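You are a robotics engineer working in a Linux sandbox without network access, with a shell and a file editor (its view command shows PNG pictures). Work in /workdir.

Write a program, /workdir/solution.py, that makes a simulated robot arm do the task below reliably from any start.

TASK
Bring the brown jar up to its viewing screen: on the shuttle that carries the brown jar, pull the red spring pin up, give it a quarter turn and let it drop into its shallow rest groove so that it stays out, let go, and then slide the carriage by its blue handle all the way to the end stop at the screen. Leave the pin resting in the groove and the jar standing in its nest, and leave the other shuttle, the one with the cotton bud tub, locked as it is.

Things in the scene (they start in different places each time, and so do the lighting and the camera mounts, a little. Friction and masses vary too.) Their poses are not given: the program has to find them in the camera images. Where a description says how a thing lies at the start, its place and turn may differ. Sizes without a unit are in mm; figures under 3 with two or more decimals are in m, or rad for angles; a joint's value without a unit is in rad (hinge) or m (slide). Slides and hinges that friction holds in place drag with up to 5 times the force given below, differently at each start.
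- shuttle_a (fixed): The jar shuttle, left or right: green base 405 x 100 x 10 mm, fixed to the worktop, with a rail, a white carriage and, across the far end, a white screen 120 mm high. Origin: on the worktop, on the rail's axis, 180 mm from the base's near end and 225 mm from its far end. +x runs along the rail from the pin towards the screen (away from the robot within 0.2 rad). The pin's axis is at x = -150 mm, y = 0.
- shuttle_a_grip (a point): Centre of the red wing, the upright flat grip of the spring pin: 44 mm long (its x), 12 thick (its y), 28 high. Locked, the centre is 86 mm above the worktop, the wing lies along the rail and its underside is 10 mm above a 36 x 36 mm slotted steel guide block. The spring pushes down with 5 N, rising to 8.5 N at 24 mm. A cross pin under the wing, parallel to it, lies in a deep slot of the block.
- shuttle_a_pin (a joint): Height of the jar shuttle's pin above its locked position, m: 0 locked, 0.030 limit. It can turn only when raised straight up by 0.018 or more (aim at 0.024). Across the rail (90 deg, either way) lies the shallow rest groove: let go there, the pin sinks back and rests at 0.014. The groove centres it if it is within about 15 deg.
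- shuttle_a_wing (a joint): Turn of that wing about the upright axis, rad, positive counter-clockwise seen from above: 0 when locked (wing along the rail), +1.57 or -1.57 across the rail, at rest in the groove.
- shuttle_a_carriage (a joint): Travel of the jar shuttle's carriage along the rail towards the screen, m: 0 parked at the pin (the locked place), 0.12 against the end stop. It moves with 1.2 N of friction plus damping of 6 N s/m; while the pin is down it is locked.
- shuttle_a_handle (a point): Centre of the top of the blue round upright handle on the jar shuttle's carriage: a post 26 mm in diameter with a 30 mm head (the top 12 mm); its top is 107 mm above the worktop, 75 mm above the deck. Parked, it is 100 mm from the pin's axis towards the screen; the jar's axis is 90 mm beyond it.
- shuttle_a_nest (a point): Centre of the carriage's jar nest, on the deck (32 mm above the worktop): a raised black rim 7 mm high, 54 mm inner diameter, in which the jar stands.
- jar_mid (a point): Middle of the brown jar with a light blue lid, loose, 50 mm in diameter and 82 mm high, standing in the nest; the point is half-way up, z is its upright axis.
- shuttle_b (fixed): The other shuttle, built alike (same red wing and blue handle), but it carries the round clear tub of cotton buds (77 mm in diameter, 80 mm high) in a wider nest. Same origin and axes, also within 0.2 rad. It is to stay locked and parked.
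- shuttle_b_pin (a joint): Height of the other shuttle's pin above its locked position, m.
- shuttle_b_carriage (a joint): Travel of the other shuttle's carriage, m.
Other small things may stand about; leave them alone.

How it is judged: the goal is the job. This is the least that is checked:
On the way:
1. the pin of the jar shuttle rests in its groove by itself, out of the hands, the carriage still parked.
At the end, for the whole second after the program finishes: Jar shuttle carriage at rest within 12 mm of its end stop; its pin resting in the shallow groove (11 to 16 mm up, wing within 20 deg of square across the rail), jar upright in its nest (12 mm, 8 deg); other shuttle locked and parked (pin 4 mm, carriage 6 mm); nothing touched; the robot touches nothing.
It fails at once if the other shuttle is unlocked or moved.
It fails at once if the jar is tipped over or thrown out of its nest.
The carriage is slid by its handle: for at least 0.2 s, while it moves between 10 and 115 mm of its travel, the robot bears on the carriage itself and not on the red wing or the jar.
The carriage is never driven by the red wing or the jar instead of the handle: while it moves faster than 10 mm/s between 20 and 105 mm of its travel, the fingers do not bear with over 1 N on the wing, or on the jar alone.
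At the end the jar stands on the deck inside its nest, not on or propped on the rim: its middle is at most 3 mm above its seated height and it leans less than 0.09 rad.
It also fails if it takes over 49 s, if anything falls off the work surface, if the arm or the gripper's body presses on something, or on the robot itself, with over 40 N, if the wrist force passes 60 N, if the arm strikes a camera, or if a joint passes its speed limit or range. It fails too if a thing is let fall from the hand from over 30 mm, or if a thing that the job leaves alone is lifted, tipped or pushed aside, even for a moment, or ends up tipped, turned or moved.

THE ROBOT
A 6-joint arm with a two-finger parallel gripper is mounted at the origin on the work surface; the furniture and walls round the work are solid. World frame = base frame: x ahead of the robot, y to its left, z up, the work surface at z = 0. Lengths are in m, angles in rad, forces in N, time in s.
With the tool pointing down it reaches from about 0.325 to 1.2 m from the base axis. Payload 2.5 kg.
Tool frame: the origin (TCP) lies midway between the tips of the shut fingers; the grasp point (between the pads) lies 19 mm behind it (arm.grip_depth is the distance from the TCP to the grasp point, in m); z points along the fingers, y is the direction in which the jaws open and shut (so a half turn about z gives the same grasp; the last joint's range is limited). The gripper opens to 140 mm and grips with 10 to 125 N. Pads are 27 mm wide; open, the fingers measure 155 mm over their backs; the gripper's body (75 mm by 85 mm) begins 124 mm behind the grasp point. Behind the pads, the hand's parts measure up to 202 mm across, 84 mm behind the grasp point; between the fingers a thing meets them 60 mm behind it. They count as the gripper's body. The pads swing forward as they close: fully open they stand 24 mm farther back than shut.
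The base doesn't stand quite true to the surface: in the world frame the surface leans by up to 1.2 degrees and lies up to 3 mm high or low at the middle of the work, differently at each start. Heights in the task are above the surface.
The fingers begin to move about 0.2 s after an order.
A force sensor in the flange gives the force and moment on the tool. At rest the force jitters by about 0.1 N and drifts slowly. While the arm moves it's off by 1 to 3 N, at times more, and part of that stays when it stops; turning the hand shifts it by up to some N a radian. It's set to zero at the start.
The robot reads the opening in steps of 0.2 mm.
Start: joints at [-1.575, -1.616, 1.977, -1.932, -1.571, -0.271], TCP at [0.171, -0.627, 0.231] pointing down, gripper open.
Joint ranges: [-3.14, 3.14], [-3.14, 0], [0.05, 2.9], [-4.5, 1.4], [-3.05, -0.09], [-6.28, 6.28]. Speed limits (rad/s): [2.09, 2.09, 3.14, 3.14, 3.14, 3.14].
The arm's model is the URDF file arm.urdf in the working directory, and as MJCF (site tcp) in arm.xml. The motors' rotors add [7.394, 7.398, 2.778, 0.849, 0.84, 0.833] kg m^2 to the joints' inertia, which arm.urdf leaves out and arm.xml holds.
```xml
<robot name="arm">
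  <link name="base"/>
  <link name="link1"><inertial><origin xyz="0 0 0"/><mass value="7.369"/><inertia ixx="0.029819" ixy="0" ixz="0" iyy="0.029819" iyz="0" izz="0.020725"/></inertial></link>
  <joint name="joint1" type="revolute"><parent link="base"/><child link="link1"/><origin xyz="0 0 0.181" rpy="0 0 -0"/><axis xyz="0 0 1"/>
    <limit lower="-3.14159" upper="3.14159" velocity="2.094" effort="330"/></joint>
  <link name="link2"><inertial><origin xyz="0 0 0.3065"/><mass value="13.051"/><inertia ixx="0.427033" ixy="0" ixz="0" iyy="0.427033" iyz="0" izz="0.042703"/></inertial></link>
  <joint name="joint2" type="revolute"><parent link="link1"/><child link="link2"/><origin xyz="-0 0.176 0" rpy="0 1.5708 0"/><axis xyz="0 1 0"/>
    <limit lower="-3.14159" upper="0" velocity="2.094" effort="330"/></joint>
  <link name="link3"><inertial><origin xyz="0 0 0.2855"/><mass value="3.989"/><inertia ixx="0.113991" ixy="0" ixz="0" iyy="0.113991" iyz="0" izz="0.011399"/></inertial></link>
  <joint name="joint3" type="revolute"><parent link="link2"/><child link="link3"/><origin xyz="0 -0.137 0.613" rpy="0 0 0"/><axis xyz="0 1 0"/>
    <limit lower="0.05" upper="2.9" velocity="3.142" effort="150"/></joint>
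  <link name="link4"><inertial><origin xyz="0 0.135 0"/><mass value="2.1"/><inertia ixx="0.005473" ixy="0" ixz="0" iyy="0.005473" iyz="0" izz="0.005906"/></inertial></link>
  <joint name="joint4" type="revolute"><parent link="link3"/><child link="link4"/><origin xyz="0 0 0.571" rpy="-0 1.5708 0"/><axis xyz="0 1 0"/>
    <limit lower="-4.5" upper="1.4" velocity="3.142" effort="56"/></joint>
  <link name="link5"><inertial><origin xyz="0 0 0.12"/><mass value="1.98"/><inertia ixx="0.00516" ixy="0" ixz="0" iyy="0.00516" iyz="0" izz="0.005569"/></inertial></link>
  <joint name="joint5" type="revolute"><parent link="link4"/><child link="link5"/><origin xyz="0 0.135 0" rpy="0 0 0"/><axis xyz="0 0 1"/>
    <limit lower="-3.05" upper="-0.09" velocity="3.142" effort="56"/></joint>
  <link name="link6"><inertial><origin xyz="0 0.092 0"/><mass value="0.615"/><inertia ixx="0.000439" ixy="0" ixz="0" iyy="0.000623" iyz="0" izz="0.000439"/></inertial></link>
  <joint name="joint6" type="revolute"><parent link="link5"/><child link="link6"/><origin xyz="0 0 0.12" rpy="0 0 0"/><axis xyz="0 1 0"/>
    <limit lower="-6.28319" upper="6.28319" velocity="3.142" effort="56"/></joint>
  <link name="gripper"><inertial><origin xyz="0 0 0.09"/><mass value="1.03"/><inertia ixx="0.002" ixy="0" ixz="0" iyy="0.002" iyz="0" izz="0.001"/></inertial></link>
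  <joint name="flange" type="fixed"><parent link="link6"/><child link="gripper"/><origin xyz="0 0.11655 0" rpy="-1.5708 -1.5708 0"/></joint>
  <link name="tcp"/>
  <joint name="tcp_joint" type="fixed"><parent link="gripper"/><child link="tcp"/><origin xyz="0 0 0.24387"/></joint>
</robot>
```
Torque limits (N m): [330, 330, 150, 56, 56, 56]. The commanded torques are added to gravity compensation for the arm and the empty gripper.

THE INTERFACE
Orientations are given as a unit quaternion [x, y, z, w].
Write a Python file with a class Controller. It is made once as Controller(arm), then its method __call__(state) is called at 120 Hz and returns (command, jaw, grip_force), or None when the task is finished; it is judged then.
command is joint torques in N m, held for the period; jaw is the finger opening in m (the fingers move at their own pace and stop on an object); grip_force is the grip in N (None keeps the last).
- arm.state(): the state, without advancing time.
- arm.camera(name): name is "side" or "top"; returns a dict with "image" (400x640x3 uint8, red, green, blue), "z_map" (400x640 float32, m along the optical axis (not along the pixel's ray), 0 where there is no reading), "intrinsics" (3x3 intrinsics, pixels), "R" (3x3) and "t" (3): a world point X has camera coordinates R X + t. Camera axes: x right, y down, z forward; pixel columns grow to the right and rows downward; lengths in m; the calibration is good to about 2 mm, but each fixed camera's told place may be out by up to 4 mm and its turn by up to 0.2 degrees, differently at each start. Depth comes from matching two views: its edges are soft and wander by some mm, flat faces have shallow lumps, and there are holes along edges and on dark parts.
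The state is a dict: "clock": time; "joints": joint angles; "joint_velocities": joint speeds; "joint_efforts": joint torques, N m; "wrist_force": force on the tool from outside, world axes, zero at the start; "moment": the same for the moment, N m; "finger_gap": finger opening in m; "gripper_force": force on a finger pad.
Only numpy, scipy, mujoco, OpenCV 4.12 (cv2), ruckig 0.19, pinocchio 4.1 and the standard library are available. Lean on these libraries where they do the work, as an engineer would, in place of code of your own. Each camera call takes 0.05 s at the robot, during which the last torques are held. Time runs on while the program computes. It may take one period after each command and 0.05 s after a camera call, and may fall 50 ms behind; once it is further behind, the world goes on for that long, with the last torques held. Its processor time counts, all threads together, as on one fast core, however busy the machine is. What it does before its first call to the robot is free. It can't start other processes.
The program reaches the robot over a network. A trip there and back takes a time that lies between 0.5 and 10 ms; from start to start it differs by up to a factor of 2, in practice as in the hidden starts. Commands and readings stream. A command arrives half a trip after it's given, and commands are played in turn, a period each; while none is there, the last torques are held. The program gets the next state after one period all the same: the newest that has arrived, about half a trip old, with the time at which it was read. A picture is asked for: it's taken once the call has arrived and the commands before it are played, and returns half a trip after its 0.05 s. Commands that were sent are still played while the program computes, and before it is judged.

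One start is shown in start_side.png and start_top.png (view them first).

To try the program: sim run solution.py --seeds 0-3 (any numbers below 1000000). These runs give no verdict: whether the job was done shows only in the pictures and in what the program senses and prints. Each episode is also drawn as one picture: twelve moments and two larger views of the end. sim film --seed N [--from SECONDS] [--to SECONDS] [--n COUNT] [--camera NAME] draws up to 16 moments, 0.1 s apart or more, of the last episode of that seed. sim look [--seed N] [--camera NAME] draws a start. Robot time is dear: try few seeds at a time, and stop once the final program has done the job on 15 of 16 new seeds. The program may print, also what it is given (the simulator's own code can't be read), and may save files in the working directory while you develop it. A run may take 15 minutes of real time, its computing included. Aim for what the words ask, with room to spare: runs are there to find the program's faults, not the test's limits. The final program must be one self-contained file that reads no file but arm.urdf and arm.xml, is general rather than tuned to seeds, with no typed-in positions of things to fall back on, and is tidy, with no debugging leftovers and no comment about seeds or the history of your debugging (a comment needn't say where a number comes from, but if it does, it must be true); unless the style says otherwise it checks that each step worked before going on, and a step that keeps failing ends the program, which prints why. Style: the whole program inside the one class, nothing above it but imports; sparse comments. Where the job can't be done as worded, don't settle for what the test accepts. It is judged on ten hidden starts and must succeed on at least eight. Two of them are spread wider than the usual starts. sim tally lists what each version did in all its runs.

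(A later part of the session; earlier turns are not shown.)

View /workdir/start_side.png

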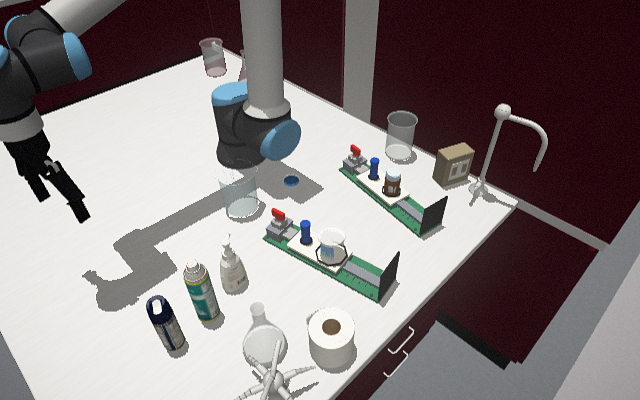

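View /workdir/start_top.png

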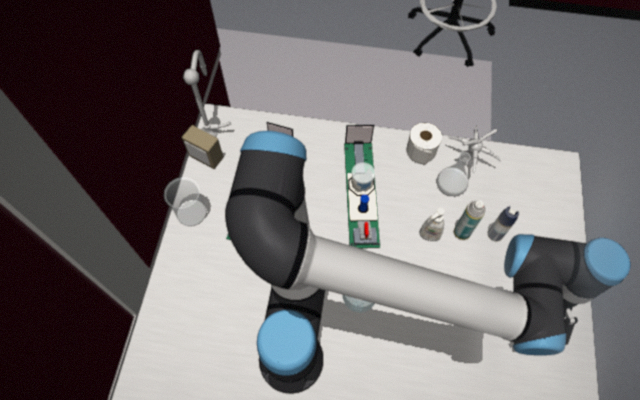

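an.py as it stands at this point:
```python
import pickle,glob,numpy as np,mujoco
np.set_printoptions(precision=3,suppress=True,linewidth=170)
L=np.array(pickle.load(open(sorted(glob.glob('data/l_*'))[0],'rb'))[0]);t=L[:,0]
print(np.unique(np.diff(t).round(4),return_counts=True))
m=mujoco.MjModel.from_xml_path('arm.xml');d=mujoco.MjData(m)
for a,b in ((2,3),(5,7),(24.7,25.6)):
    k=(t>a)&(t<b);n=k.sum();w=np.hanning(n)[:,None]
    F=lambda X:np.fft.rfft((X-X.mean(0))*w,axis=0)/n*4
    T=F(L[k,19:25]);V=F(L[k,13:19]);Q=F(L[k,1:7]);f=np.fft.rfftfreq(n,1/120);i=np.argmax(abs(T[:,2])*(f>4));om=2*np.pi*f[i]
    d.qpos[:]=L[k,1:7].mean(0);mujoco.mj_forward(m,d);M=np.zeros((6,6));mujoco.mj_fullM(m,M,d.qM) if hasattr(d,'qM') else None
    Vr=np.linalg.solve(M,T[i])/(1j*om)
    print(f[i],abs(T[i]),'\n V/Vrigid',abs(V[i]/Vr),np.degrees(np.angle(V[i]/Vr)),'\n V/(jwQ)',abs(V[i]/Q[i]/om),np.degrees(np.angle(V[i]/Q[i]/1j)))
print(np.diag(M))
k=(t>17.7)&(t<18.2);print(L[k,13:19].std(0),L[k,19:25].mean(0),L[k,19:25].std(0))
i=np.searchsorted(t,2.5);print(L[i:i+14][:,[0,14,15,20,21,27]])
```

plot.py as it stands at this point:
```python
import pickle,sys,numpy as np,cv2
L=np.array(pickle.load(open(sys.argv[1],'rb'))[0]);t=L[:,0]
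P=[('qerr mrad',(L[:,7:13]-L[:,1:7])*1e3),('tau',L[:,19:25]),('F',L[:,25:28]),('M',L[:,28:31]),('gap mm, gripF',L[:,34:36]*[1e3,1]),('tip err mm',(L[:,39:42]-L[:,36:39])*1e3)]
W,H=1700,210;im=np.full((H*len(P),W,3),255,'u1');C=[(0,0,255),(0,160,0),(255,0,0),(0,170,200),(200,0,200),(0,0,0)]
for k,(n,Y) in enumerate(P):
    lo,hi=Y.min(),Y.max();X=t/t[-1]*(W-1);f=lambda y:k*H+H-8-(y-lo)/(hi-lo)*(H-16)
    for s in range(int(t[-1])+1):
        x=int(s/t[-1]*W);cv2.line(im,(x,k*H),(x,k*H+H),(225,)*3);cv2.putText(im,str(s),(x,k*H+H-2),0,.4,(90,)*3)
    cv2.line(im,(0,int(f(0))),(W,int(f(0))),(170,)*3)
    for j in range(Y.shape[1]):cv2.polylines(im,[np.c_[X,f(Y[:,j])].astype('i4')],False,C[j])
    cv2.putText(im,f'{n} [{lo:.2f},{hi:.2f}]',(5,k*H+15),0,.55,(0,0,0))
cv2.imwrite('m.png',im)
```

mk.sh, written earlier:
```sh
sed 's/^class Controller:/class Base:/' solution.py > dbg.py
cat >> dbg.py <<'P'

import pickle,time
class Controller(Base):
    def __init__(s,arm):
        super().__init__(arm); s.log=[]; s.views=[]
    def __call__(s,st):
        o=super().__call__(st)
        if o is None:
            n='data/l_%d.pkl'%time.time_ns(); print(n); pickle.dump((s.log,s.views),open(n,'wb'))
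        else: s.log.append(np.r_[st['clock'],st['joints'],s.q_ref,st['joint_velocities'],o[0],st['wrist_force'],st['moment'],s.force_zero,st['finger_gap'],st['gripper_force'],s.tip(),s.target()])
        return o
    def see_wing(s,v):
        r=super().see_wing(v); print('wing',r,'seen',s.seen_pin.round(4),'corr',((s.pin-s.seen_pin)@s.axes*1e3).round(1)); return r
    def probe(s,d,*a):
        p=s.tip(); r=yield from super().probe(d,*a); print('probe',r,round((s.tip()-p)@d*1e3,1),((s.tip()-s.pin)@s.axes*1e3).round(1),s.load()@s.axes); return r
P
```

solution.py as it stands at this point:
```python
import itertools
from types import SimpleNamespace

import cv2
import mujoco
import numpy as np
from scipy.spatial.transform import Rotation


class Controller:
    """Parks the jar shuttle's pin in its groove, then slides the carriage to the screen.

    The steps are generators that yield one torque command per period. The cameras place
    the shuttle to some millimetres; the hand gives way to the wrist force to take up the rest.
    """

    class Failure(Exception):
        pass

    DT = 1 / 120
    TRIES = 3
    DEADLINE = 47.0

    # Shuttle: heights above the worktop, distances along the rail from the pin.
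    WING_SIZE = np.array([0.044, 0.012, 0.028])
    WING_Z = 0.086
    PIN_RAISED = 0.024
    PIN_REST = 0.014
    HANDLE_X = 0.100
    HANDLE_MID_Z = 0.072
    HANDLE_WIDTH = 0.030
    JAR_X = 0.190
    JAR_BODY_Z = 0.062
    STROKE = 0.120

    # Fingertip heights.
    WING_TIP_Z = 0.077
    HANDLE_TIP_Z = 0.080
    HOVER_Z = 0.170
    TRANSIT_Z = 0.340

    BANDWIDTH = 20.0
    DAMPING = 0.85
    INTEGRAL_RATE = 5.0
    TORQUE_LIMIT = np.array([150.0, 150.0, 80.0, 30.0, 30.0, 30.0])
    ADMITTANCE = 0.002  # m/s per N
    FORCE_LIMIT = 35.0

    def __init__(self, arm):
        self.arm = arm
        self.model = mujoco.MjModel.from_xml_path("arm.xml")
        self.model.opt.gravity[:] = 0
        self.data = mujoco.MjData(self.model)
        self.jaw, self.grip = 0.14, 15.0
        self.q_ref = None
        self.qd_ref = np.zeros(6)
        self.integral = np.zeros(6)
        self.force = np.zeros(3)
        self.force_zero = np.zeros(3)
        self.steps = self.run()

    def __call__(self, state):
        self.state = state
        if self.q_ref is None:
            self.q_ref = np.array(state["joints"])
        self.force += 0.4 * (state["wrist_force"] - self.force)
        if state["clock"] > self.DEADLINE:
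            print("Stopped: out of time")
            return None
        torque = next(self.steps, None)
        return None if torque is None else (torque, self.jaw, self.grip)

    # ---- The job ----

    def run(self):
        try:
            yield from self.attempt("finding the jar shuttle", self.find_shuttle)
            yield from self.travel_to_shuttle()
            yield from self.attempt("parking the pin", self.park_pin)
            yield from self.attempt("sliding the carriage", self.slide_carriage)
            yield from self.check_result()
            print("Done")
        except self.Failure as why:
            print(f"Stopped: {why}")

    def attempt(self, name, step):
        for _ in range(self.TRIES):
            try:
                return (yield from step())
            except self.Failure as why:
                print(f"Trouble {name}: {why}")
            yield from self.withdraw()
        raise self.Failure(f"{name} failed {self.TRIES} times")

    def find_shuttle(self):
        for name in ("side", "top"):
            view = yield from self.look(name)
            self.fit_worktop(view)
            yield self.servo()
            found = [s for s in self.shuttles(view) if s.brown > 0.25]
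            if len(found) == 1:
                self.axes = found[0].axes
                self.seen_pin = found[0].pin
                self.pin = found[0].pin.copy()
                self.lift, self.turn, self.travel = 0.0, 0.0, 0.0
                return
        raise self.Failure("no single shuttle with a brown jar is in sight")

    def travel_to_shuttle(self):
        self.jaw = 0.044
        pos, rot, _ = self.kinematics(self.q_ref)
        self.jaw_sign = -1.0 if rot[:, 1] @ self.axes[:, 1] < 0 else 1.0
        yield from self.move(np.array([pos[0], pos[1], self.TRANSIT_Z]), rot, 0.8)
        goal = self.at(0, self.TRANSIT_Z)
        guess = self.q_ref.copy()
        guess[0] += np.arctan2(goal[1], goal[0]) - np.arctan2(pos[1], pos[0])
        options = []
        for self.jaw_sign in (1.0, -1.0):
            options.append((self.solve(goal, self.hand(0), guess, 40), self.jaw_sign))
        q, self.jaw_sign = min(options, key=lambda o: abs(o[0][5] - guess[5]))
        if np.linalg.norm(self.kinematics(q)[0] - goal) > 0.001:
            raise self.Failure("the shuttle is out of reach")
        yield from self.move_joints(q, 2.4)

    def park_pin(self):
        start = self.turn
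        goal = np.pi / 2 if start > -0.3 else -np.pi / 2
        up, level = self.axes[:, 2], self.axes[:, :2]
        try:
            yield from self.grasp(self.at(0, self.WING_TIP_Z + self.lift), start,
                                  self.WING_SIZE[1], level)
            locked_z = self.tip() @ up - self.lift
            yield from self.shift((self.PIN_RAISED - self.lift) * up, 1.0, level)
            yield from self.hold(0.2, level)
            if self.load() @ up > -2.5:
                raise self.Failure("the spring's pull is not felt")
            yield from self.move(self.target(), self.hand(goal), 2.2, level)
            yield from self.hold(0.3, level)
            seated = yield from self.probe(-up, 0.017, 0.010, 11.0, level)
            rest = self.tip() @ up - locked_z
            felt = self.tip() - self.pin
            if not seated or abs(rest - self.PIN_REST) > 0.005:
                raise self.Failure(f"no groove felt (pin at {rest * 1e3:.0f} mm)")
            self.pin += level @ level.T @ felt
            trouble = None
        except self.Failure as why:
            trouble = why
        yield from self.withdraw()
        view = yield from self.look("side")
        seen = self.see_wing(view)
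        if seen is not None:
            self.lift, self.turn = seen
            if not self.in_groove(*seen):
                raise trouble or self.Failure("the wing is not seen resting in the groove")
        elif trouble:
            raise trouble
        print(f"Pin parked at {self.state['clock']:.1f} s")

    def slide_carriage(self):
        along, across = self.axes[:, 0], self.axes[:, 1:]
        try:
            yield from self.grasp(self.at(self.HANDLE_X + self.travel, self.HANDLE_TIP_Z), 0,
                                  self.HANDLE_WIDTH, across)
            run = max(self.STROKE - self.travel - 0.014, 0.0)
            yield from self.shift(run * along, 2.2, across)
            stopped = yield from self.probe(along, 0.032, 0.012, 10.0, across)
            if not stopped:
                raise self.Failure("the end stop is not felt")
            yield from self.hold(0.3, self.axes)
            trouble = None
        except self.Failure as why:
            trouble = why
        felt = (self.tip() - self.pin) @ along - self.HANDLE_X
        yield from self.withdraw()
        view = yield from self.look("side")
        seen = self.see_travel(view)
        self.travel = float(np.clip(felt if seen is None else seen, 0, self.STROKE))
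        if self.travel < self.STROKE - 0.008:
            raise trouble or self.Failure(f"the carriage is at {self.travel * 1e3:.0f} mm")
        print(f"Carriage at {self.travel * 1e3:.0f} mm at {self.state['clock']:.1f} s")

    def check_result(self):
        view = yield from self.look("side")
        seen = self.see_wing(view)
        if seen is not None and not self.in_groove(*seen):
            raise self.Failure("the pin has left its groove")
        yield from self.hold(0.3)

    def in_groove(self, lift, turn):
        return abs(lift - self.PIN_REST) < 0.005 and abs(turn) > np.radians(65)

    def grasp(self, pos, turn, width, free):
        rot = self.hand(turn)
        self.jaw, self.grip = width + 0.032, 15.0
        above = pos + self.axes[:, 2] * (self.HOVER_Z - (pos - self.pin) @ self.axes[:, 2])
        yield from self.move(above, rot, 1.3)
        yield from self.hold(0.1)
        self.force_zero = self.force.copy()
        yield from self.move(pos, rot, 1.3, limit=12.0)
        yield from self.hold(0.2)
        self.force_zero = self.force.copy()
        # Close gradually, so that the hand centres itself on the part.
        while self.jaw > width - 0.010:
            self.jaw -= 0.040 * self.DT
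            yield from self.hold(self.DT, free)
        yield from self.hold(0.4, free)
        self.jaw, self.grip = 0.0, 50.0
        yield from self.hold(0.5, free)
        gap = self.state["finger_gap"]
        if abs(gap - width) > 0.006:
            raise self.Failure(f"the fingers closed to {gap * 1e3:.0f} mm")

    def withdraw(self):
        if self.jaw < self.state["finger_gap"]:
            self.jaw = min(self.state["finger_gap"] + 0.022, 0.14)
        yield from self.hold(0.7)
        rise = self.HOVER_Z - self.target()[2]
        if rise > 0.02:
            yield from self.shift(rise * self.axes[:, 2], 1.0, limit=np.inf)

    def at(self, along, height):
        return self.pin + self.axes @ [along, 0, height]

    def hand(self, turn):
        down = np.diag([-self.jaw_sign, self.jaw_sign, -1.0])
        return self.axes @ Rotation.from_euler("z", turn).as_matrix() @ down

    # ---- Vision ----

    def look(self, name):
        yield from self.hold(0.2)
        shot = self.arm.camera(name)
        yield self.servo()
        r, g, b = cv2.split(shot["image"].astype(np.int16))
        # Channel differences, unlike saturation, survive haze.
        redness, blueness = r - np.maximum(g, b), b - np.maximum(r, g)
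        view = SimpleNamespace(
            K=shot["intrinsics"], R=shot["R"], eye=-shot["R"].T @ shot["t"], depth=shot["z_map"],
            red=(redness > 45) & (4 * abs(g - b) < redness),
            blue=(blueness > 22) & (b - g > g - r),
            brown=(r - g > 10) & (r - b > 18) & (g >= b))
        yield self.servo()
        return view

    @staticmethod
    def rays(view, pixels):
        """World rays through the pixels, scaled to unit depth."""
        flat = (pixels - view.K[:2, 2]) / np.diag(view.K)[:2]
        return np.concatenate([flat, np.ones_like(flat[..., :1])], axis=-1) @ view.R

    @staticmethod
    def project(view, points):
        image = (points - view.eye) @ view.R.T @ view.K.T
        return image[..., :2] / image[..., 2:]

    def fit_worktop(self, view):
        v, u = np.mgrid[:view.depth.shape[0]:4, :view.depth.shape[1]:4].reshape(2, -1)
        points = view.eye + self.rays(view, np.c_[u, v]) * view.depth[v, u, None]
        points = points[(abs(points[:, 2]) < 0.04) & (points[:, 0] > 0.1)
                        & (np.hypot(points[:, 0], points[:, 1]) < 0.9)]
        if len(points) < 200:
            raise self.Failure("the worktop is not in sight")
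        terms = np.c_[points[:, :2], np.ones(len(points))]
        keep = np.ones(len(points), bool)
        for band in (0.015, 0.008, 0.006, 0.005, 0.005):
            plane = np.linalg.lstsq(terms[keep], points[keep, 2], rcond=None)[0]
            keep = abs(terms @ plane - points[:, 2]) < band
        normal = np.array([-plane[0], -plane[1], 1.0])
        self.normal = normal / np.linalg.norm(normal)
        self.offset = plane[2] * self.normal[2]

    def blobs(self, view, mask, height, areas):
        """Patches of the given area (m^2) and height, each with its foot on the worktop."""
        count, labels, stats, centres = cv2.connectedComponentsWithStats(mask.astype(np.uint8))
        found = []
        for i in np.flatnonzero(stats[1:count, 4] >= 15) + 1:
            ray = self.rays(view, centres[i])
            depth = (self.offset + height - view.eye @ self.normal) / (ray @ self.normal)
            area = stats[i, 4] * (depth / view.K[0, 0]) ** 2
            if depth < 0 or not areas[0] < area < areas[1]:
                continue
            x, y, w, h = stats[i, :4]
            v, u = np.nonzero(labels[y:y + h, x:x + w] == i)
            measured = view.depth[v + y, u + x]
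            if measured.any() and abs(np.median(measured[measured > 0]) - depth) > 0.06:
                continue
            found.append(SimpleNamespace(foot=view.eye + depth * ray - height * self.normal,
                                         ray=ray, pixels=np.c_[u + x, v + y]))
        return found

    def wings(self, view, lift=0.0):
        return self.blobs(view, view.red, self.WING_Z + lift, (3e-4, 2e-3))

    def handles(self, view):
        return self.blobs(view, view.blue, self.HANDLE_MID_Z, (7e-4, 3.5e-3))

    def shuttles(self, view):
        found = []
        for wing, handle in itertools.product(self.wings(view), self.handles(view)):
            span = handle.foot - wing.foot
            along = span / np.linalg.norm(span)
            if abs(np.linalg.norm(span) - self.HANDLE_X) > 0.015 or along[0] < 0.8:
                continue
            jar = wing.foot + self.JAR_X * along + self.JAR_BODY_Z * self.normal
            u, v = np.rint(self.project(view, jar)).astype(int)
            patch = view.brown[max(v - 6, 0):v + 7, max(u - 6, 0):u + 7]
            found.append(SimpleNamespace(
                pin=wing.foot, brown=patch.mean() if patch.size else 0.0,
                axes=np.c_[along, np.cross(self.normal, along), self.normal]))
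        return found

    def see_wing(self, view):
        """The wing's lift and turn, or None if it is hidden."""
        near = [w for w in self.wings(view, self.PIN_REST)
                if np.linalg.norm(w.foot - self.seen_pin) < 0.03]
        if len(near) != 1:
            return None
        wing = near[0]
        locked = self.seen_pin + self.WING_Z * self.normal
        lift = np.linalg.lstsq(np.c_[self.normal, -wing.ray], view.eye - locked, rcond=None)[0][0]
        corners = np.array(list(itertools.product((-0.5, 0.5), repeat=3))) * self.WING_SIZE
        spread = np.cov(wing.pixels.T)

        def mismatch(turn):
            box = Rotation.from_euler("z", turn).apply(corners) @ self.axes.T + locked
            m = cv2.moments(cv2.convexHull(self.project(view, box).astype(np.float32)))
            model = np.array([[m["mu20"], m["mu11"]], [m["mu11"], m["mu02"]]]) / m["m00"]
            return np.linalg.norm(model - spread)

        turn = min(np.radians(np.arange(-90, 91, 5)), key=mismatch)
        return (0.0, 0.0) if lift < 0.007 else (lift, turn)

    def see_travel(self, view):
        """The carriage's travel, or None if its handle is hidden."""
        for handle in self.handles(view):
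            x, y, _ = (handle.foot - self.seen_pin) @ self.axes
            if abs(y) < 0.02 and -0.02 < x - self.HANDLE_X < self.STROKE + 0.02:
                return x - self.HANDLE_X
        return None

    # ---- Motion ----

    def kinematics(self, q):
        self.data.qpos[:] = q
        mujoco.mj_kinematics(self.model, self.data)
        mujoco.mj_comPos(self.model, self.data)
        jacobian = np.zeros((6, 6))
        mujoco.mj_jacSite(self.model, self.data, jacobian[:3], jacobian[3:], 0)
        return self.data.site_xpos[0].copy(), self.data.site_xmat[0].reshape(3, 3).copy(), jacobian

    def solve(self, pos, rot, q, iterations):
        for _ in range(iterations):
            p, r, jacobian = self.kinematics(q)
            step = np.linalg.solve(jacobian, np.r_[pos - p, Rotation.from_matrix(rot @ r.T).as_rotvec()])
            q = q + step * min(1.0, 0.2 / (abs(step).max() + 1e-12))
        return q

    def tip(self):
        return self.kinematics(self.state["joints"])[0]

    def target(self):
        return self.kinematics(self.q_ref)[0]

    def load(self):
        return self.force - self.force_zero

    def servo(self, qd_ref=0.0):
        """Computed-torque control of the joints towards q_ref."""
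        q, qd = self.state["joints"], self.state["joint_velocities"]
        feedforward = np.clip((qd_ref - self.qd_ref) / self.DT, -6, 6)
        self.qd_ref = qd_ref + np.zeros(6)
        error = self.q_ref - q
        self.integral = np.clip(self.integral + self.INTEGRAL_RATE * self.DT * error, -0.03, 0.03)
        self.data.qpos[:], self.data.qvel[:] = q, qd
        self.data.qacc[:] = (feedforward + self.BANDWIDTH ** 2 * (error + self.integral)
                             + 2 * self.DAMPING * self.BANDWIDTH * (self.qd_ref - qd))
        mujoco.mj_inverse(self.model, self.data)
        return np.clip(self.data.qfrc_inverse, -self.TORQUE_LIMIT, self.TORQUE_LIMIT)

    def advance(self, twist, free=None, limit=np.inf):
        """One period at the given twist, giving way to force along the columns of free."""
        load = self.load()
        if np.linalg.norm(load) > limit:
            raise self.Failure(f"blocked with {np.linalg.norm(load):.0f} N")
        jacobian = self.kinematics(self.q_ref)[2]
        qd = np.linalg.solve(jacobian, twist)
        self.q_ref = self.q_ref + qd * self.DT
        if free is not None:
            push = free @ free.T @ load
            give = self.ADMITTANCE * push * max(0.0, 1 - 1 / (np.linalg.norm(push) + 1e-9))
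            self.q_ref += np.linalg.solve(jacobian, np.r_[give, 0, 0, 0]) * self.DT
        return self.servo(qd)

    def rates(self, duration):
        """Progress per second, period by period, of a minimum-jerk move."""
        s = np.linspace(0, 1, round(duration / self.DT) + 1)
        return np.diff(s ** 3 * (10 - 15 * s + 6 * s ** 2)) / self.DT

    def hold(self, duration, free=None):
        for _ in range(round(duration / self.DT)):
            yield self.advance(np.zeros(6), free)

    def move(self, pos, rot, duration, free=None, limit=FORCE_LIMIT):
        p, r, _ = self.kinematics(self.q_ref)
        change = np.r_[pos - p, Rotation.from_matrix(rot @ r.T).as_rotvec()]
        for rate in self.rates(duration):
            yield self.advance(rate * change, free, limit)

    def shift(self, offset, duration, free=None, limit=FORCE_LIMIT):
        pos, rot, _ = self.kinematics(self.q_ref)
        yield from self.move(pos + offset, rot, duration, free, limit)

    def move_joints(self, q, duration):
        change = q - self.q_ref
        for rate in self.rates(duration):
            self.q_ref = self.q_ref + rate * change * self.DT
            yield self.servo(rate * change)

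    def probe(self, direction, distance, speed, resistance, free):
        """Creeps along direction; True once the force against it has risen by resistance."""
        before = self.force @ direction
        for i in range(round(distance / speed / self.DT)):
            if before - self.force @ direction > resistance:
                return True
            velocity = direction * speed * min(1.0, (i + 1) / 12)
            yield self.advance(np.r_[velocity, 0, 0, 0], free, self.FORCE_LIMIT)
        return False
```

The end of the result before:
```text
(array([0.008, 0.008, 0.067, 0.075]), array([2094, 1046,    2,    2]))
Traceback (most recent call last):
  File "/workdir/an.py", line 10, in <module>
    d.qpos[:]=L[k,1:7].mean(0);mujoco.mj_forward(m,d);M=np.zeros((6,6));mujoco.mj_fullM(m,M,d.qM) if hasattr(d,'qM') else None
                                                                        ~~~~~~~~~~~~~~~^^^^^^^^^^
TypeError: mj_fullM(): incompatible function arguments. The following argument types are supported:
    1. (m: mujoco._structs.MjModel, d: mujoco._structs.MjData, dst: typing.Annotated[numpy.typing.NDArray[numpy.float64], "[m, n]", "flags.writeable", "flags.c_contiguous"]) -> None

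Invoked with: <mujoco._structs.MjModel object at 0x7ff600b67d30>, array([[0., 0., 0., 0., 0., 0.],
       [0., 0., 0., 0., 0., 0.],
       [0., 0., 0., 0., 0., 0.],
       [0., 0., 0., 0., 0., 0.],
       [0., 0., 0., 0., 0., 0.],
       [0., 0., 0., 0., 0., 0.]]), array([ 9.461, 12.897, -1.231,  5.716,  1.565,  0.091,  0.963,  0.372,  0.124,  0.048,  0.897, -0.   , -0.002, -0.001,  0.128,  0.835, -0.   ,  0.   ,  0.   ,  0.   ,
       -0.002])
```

```bash
cd /workdir; sed -i "s/mujoco.mj_fullM(m,M,d.qM) if.*/mujoco.mj_fullM(m,d,M)/" an.py; python3 an.py
```

```text
(array([0.008, 0.008, 0.067, 0.075]), array([2094, 1046,    2,    2]))
29.243697478991596 [13.306 62.097 43.518  5.143  0.343  0.008] 
 V/Vrigid [5.349 5.48  5.477 5.496 5.385 5.847] [-92.408 -92.327 -91.212 -91.318 -88.632 -90.147] 
 V/(jwQ) [1.441 1.586 2.293 1.983 2.202 2.708] [ 173.015  164.205  138.949  136.776 -178.497   60.67 ]
30.627615062761507 [0.592 4.35  9.037 1.341 0.015 0.002] 
 V/Vrigid [5.811 5.714 5.746 5.743 5.445 4.822] [-90.081 -93.63  -92.044 -91.967 -94.069 -91.613] 
 V/(jwQ) [0.927 1.169 1.686 1.563 0.991 0.319] [ 168.842  169.13   156.568  157.135 -161.277  -89.971]
29.1588785046729 [0.439 3.326 2.686 0.407 0.019 0.008] 
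 V/Vrigid [5.322 5.455 5.47  5.497 5.271 5.849] [-93.303 -92.687 -91.35  -91.399 -93.756 -89.917] 
 V/(jwQ) [1.089 1.387 2.129 2.346 0.944 0.836] [-161.881  168.227  141.633  139.837 -167.158   88.436]
[10.308 12.643  5.784  0.963  0.897  0.835]
[0.001 0.004 0.004 0.007 0.001 0.001] [ 0.013 -0.354 -0.151  0.036 -0.003  0.002] [0.31  1.024 0.554 0.109 0.026 0.025]
[[  2.5    -0.421   0.001  66.705  45.01   -6.41 ]
 [  2.508  -0.308   0.229   3.685  -6.863 -30.545]
 [  2.517  -0.171   0.394 -63.486 -45.222   3.35 ]
 [  2.525  -0.266   0.177  -6.59    3.247  30.285]
 [  2.533  -0.409  -0.01   65.081  46.007  -0.975]
 [  2.542  -0.321   0.191  14.629   0.647 -30.499]
 [  2.55   -0.169   0.39  -61.216 -45.341  -1.394]
 [  2.558  -0.241   0.204 -15.698  -3.922  30.998]
 [  2.567  -0.395  -0.013  62.566  45.216   4.059]
 [  2.575  -0.331   0.155  24.276   7.51  -29.871]
 [  2.583  -0.17    0.384 -56.215 -44.719  -5.951]
 [  2.592  -0.216   0.229 -24.215 -10.848  29.555]
 [  2.6    -0.379  -0.014  59.767  43.948   7.886]
 [  2.608  -0.34    0.118  34.167  14.356 -29.434]]
```

```bash
cd /workdir; cat > st.py <<'E'
import numpy as np
from scipy.linalg import expm
dt=1/120
def worst(w,z,al,ki,f,zf,dl,kenv=0):
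    Jm,Jl=.55,.45;mu=Jm*Jl;k=mu*(2*np.pi*f)**2;c=2*zf*mu*2*np.pi*f
    A=np.array([[0,1,0,0],[-k/Jm,-c/Jm,k/Jm,c/Jm],[0,0,0,1],[k/Jl,c/Jl,-(k+kenv)/Jl,-c/Jl]]);B=np.array([0,1/Jm,0,0])
    def d(T):
        E=expm(np.block([[A,B[:,None]],[np.zeros((1,5))]])*T);return E[:4,:4],E[:4,4]
    n=int(dl/dt);fr=dl-n*dt;A1,B1=d(fr);A2,B2=d(dt-fr)
    def step(s):
        x,v,I,u=s[:4],s[4],s[5],s[6:]
        v=v+dt*u[0];v=v+al*(x[1]-v);I=I-ki*dt*x[2]
        a=w*w*(I-x[2])-2*z*w*v;U=np.r_[a,u]
        return np.r_[A2@(A1@x+B1*U[n+1])+B2*U[n],v,I,U[:-1]]
    e=np.linalg.eigvals(np.array([step(s) for s in np.eye(11)]).T);e=np.log(e[abs(e)>1e-6]+0j)/dt
    hi=abs(e.imag)>80
    return e.real[hi].max(),(-e.real/abs(e))[~hi].min()
for p in ((20,.85,1,5),(20,.85,.25,4),(18,.9,.25,4),(18,1,.2,4),(16,1,.25,4),(18,1,.25,3),(16,1,.2,3)):
    for zf in (.02,.05):
        R=np.array([worst(*p,f,zf,dl) for f in (22,30,40) for dl in (.001,.005,.01,.014,.02)])
        print(p,zf,'flex growth %.1f  rigid damping %.2f'%(R[:,0].max(),R[:,1].min()))
E
python3 st.py
```

```text
(20, 0.85, 1, 5) 0.02 flex growth 8.3  rigid damping 0.27
(20, 0.85, 1, 5) 0.05 flex growth 4.9  rigid damping 0.27
(20, 0.85, 0.25, 4) 0.02 flex growth -0.2  rigid damping 0.25
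(20, 0.85, 0.25, 4) 0.05 flex growth -4.2  rigid damping 0.25
(18, 0.9, 0.25, 4) 0.02 flex growth -0.2  rigid damping 0.32
(18, 0.9, 0.25, 4) 0.05 flex growth -4.2  rigid damping 0.32
(18, 1, 0.2, 4) 0.02 flex growth -0.6  rigid damping 0.37
(18, 1, 0.2, 4) 0.05 flex growth -4.6  rigid damping 0.37
(16, 1, 0.25, 4) 0.02 flex growth -0.1  rigid damping 0.40
(16, 1, 0.25, 4) 0.05 flex growth -4.1  rigid damping 0.40
(18, 1, 0.25, 3) 0.02 flex growth 0.1  rigid damping 0.34
(18, 1, 0.25, 3) 0.05 flex growth -3.8  rigid damping 0.34
(16, 1, 0.2, 3) 0.02 flex growth -0.8  rigid damping 0.42
(16, 1, 0.2, 3) 0.05 flex growth -4.8  rigid damping 0.42
```

```bash
cd /workdir; sed -i 's/v=v+dt\*u\[0\];/v=v+dt*(u[0]-w*w*I);/; s/^for p in .*/for p in ((18,1,.2,4),(17,1,.2,3),(16,1,.2,3)):/' st.py; python3 st.py
python3 - <<'E'
s=open('solution.py').read()
def rep(a,b):
    global s
    assert s.count(a)==1,a
    s=s.replace(a,b)
rep('''    BANDWIDTH = 20.0
    DAMPING = 0.85
    INTEGRAL_RATE = 5.0
''','''    BANDWIDTH = 17.0
    INTEGRAL_RATE = 3.0
    OBSERVER_GAIN = 0.2
''')
rep('''        self.integral = np.zeros(6)
''','''        self.qd = np.zeros(6)
        self.integral = np.zeros(6)
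''')
a=s.index('    def servo(');b=s.index('    def advance(')
s=s[:a]+'''    def servo(self, qd_ref=0.0):
        """Computed-torque control of the joints towards q_ref."""
        q = self.state["joints"]
        # Feeding back the raw, delayed joint speeds would excite the arm's 30 Hz mode.
        self.qd += self.OBSERVER_GAIN * (self.state["joint_velocities"] - self.qd)
        feedforward = np.clip((qd_ref - self.qd_ref) / self.DT, -6, 6)
        self.qd_ref[:] = qd_ref
        error = self.q_ref - q
        self.integral = np.clip(self.integral + self.INTEGRAL_RATE * self.DT * error, -0.03, 0.03)
        qdd = feedforward + self.BANDWIDTH ** 2 * error + 2 * self.BANDWIDTH * (self.qd_ref - self.qd)
        self.data.qpos[:], self.data.qvel[:] = q, self.qd
        self.data.qacc[:] = qdd + self.BANDWIDTH ** 2 * self.integral
        mujoco.mj_inverse(self.model, self.data)
        self.qd += qdd * self.DT
        return np.clip(self.data.qfrc_inverse, -self.TORQUE_LIMIT, self.TORQUE_LIMIT)

'''+s[b:]
a=s.index('    def probe(')
s=s[:a]+'''    def probe(self, direction, distance, speed, resistance, free):
        """Creeps along direction; True once the force against it has risen by resistance."""
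        twist = np.r_[direction * speed, 0, 0, 0]
        before = self.force @ direction
        met = False
        for i in range(round(distance / speed / self.DT)):
            yield self.advance(twist * min(1.0, (i + 1) / 12), free, self.FORCE_LIMIT)
            met = before - self.force @ direction > resistance
            if met:
                break
        for share in np.linspace(1, 0, 8):
            yield self.advance(twist * share, free)
        return met
'''
rep('''    def move(self, pos, rot, duration, free=None, limit=FORCE_LIMIT):
''','''    def move(self, pos, rot, duration, free=None, limit=FORCE_LIMIT, zero_shift=0.0):
''')
rep('''            yield self.advance(rate * change, free, limit)
''','''            self.force_zero += zero_shift * rate * self.DT
            yield self.advance(rate * change, free, limit)
''')
rep('''        try:
            yield from self.grasp(self.at(0, self.WING_TIP_Z + self.lift), start,
                                  self.WING_SIZE[1], level)
''','''        try:
            # The force sensor's zero turns with the hand: read it at both ends of the turn.
            yield from self.hover(0, goal)
            turned_zero = self.force_zero
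            yield from self.hover(0, start)
            zero_shift = turned_zero - self.force_zero
            yield from self.grasp(self.WING_TIP_Z + self.lift, self.WING_SIZE[1], level)
''')
rep("self.hand(goal), 2.2, level)","self.hand(goal), 2.2, level,\n                                 zero_shift=zero_shift)")
rep("self.probe(-up, 0.017, 0.010, 11.0, level)","self.probe(-up, 0.022, 0.012, 11.0, level)")
rep('''            rest = self.tip()''','''            yield from self.hold(0.3, self.axes)
            rest = self.tip()''')
rep('''            yield from self.grasp(self.at(self.HANDLE_X + self.travel, self.HANDLE_TIP_Z), 0,
                                  self.HANDLE_WIDTH, across)
''','''            yield from self.hover(self.HANDLE_X + self.travel, 0)
            yield from self.grasp(self.HANDLE_TIP_Z, self.HANDLE_WIDTH, across)
''')
rep("self.probe(along, 0.032, 0.012, 10.0, across)","self.probe(along, 0.036, 0.012, 8.0, across)")
a=s.index('    def grasp(');b=s.index('        # Close gradually')
s=s[:a]+'''    def hover(self, along, turn):
        yield from self.move(self.at(along, self.HOVER_Z), self.hand(turn), 1.3)
        yield from self.tare()

    def tare(self):
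        yield from self.hold(0.25)
        self.force_zero = self.force.copy()

    def grasp(self, height, width, free):
        self.jaw, self.grip = width + 0.032, 15.0
        yield from self.shift((height - self.HOVER_Z) * self.normal, 1.4, limit=12.0)
        yield from self.tare()
'''+s[b:]
rep('''        self.jaw_sign = -1.0 if rot[:, 1] @ self.axes[:, 1] < 0 else 1.0
''','')
rep('''        options = []
        for self.jaw_sign in (1.0, -1.0):
            options.append((self.solve(goal, self.hand(0), guess, 40), self.jaw_sign))
        q, self.jaw_sign = min(options, key=lambda o: abs(o[0][5] - guess[5]))
''','''        self.jaw_sign = 1.0
        q = self.solve(goal, self.hand(np.pi / 2), guess, 40)
''')
open('solution.py','w').write(s)
E
python3 -c "
from solution import *
c=Controller(None);q=np.array([-1.575,-1.616,1.977,-1.932,-1.571,-.271]);p,r,_=c.kinematics(q);print(r.round(2))
for sg in (1,-1):
  c.jaw_sign=sg
  for g,yaw in (((.34,.3),-.3),((.34,-.1),.3),((.5,-.3),.3),((.5,.3),.3),((.34,.05),0)):
    c.axes=Rotation.from_euler('z',yaw).as_matrix();gu=q.copy();gu[0]+=np.arctan2(g[1],g[0])-np.arctan2(p[1],p[0])
    a=c.solve(np.r_[g,.34],c.hand(np.pi/2),gu,40);print(sg,g,a.round(2),c.solve(np.r_[g,.07],c.hand(0),a,40).round(2))
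"
```

```text
(18, 1, 0.2, 4) 0.02 flex growth -0.6  rigid damping 0.32
(18, 1, 0.2, 4) 0.05 flex growth -4.6  rigid damping 0.32
(17, 1, 0.2, 3) 0.02 flex growth -0.7  rigid damping 0.43
(17, 1, 0.2, 3) 0.05 flex growth -4.7  rigid damping 0.43
(16, 1, 0.2, 3) 0.02 flex growth -0.8  rigid damping 0.42
(16, 1, 0.2, 3) 0.05 flex growth -4.8  rigid damping 0.42
[[ 0.26 -0.96 -0.  ]
 [-0.96 -0.26 -0.  ]
 [ 0.    0.   -1.  ]]
1 (0.34, 0.3) [ 0.33 -2.03  2.08 -1.62 -1.57  2.2 ] [ 0.33 -1.83  2.48 -2.21 -1.57  3.77]
1 (0.34, -0.1) [-0.8  -2.24  2.17 -1.5  -1.57  0.47] [-0.8  -2.1   2.61 -2.08 -1.57  2.04]
1 (0.5, -0.3) [-0.84 -1.78  1.92 -1.71 -1.57  0.43] [-0.84 -1.58  2.27 -2.26 -1.57  2.  ]
1 (0.5, 0.3) [ 0.24 -1.78  1.92 -1.71 -1.57  1.51] [ 0.24 -1.58  2.27 -2.26 -1.57  3.08]
1 (0.34, 0.05) [-0.38 -2.27  2.18 -1.49 -1.57  1.19] [-0.38 -2.13  2.62 -2.06 -1.57  2.76]
-1 (0.34, 0.3) [ 0.33 -2.03  2.08 -1.62 -1.57 -0.94] [ 0.33 -1.83  2.48 -2.21 -1.57  0.63]
-1 (0.34, -0.1) [-0.8  -2.24  2.17 -1.5  -1.57 -2.67] [-0.8  -2.1   2.61 -2.08 -1.57 -1.1 ]
-1 (0.5, -0.3) [-0.84 -1.78  1.92 -1.71 -1.57 -2.71] [-0.84 -1.58  2.27 -2.26 -1.57 -1.14]
-1 (0.5, 0.3) [ 0.24 -1.78  1.92 -1.71 -1.57 -1.63] [ 0.24 -1.58  2.27 -2.26 -1.57 -0.06]
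-1 (0.34, 0.05) [-0.38 -2.27  2.18 -1.49 -1.57 -1.96] [-0.38 -2.13  2.62 -2.06 -1.57 -0.38]
```

```bash
cd /workdir; python3 - <<'E'
s=open('solution.py').read()
def rep(a,b):
    global s
    assert s.count(a)==1,a
    s=s.replace(a,b)
rep("        self.jaw_sign = 1.0\n","")
rep('''        down = np.diag([-self.jaw_sign, self.jaw_sign, -1.0])
''','''        """Pointing down at the worktop; at zero turn the jaws close across the rail."""
        down = np.diag([-1.0, 1.0, -1.0])
''')
rep("self.hand(turn), 1.3)","self.hand(turn), 1.4)")
open('solution.py','w').write(s)
E
sh mk.sh; sim run dbg.py --seeds 0; python3 plot.py $(ls data/l_* | tail -1)
```

View /workdir/m.png

```text
seed 0: ran (30.61 s)
  peaks (forces smoothed over 0.04 s; joint_speed as a share of its limit): {'wrist_N': 12.81, 'joint_speed': 0.67}
  printed:
    probe True 10.2 [ 1.2 -3.1 90.9] [-1.69152114  1.42809703 -1.30997921]
    wing (np.float64(0.01356002120360641), np.float64(-1.5707963267948966)) seen [0.4234 0.0897 0.005 ] corr [ 1.3 -3.1  0. ]
    Pin parked at 17.4 s
    probe True 13.8 [219.9  -1.5  80.6] [-7.76536788 -0.06594854 -2.83197196]
    Carriage at 119 mm at 28.7 s
    wing (np.float64(0.013415203545060478), np.float64(-1.5707963267948966)) seen [0.4234 0.0897 0.005 ] corr [ 1.3 -3.1  0. ]
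    Done
    data/l_1799213763262144017.pkl
seed 0 drawn, picture: /workdir/pics/film_8_0.png
1 run
```

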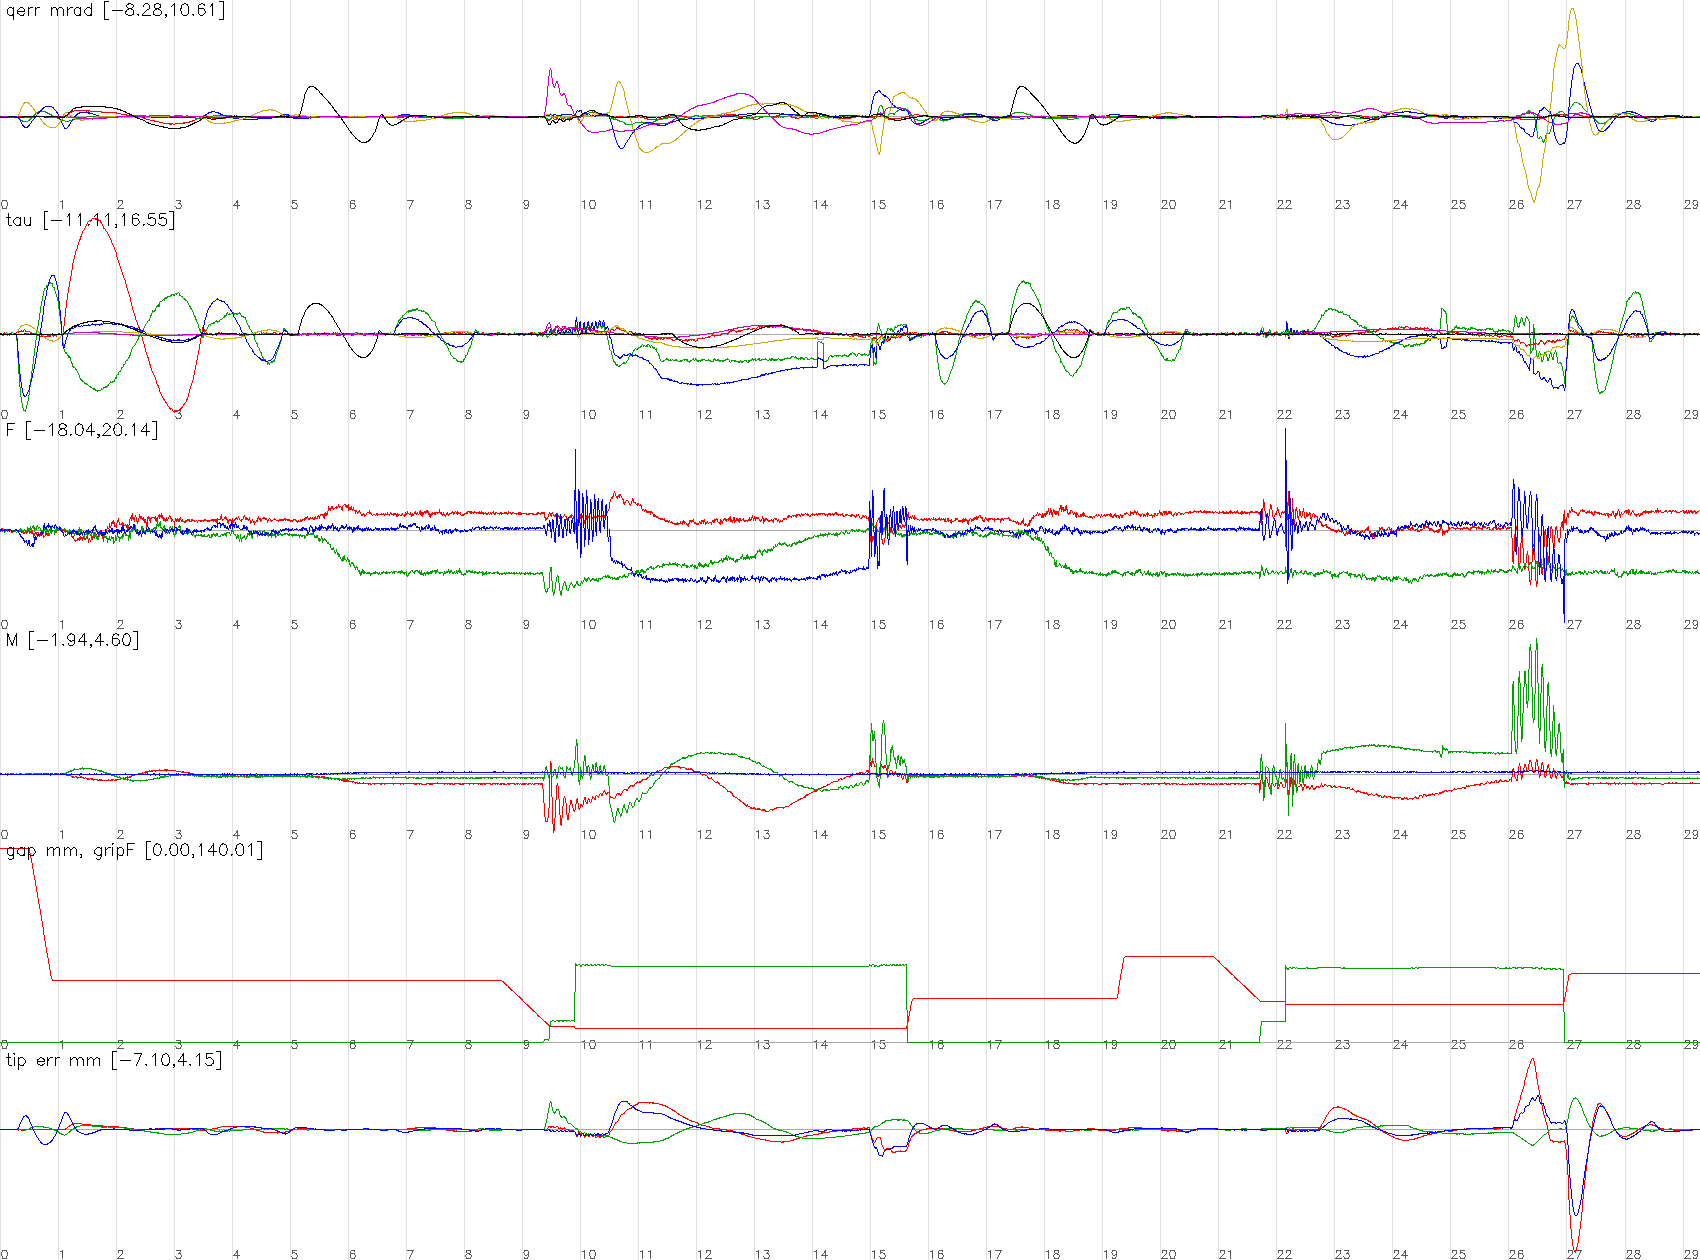

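```bash
cd /workdir; python3 - <<'E'
s=open('solution.py').read()
def rep(a,b,n=1):
    global s
    assert s.count(a)==n,a
    s=s.replace(a,b)
rep('self.force += 0.4 *','self.force += self.FORCE_FILTER *')
rep("    FORCE_LIMIT = 35.0\n","    FORCE_FILTER = 0.12\n    FORCE_LIMIT = 35.0\n")
rep('''        load = self.load()
        if np.linalg.norm(load) > limit:
            raise self.Failure(f"blocked with {np.linalg.norm(load):.0f} N")
''','''        peak = np.linalg.norm(self.state["wrist_force"] - self.force_zero)
        if peak > limit:
            raise self.Failure(f"blocked with {peak:.0f} N")
''')
rep("free.T @ load","free.T @ self.load()")
rep("self.hold(0.3, self.axes)","self.hold(0.8, self.axes)",2)
rep("self.probe(along, 0.036, 0.012, 8.0, across)","self.probe(along, 0.036, 0.012, 7.0, across)")
rep("self.probe(-up, 0.022, 0.012, 11.0, level)","self.probe(-up, 0.022, 0.010, 10.0, level)")
open('solution.py','w').write(s)
E
sh mk.sh; sim run dbg.py --seeds 2-4; python3 plot.py $(ls data/l_* | tail -1)
```

View /workdir/m.png

```text
seed 2: ran (31.87 s)
  peaks (forces smoothed over 0.04 s; joint_speed as a share of its limit): {'wrist_N': 12.43, 'joint_speed': 0.67}
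  printed:
    probe True 10.2 [-3.3  3.3 90.8] [-2.95018952 -1.41595186  0.39786644]
    wing (np.float64(0.013413490059040356), np.float64(-1.4835298641951802)) seen [0.3598 0.2644 0.0039] corr [-3.7  3.1 -0. ]
    Pin parked at 18.2 s
    probe True 13.9 [219.9  -6.7  80.4] [-9.3413457   0.78264835  1.83068234]
    Carriage at 118 mm at 30.0 s
    wing (np.float64(0.013413490059040356), np.float64(-1.4835298641951802)) seen [0.3598 0.2644 0.0039] corr [-3.7  3.1 -0. ]
    Done
    data/l_1799213810566822882.pkl
seed 3: ran (31.82 s)
  peaks (forces smoothed over 0.04 s; joint_speed as a share of its limit): {'wrist_N': 16.04, 'joint_speed': 0.73}
  printed:
    probe True 9.6 [ 1.1 -3.6 91.1] [-2.92982008  3.29031914  0.90544735]
    wing (np.float64(0.012255845154295435), np.float64(-1.5707963267948966)) seen [ 0.4647 -0.1969 -0.0095] corr [ 0.8 -3.3 -0. ]
    Pin parked at 18.1 s
    probe True 13.8 [219.9  -1.9  80.2] [-13.13821425  -0.62336308   2.64177154]
    Carriage at 120 mm at 29.9 s
    wing (np.float64(0.012055231011102894), np.float64(-1.5707963267948966)) seen [ 0.4647 -0.1969 -0.0095] corr [ 0.8 -3.3 -0. ]
    Done
    data/l_1799213810820518103.pkl
seed 4: ran (48.32 s)
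  peaks (forces smoothed over 0.04 s; joint_speed as a share of its limit): {'wrist_N': 12.86, 'joint_speed': 1.0}
  printed:
    probe True 8.8 [ 6.8 -9.  90.8] [-3.8980773  -1.30306413  3.30381156]
    wing (np.float64(0.008142567849537628), np.float64(-1.5707963267948966)) seen [0.4672 0.1005 0.0016] corr [ 6.4 -9.1  0. ]
    Trouble parking the pin: the wing is not seen resting in the groove
    probe True 15.5 [ 0.5  0.1 85.5] [-3.80392098 -0.88950227  1.09790195]
    wing (np.float64(0.007990733779127542), np.float64(-1.5707963267948966)) seen [0.4672 0.1005 0.0016] corr [ 6.4 -9.1  0. ]
    Trouble parking the pin: no groove felt (pin at 8 mm)
    Stopped: out of time
    data/l_1799213825115738328.pkl
seed 2 drawn, picture: /workdir/pics/film_11_2.png
seed 3 drawn, picture: /workdir/pics/film_11_3.png
seed 4 drawn, picture: /workdir/pics/film_11_4.png
3 run
```

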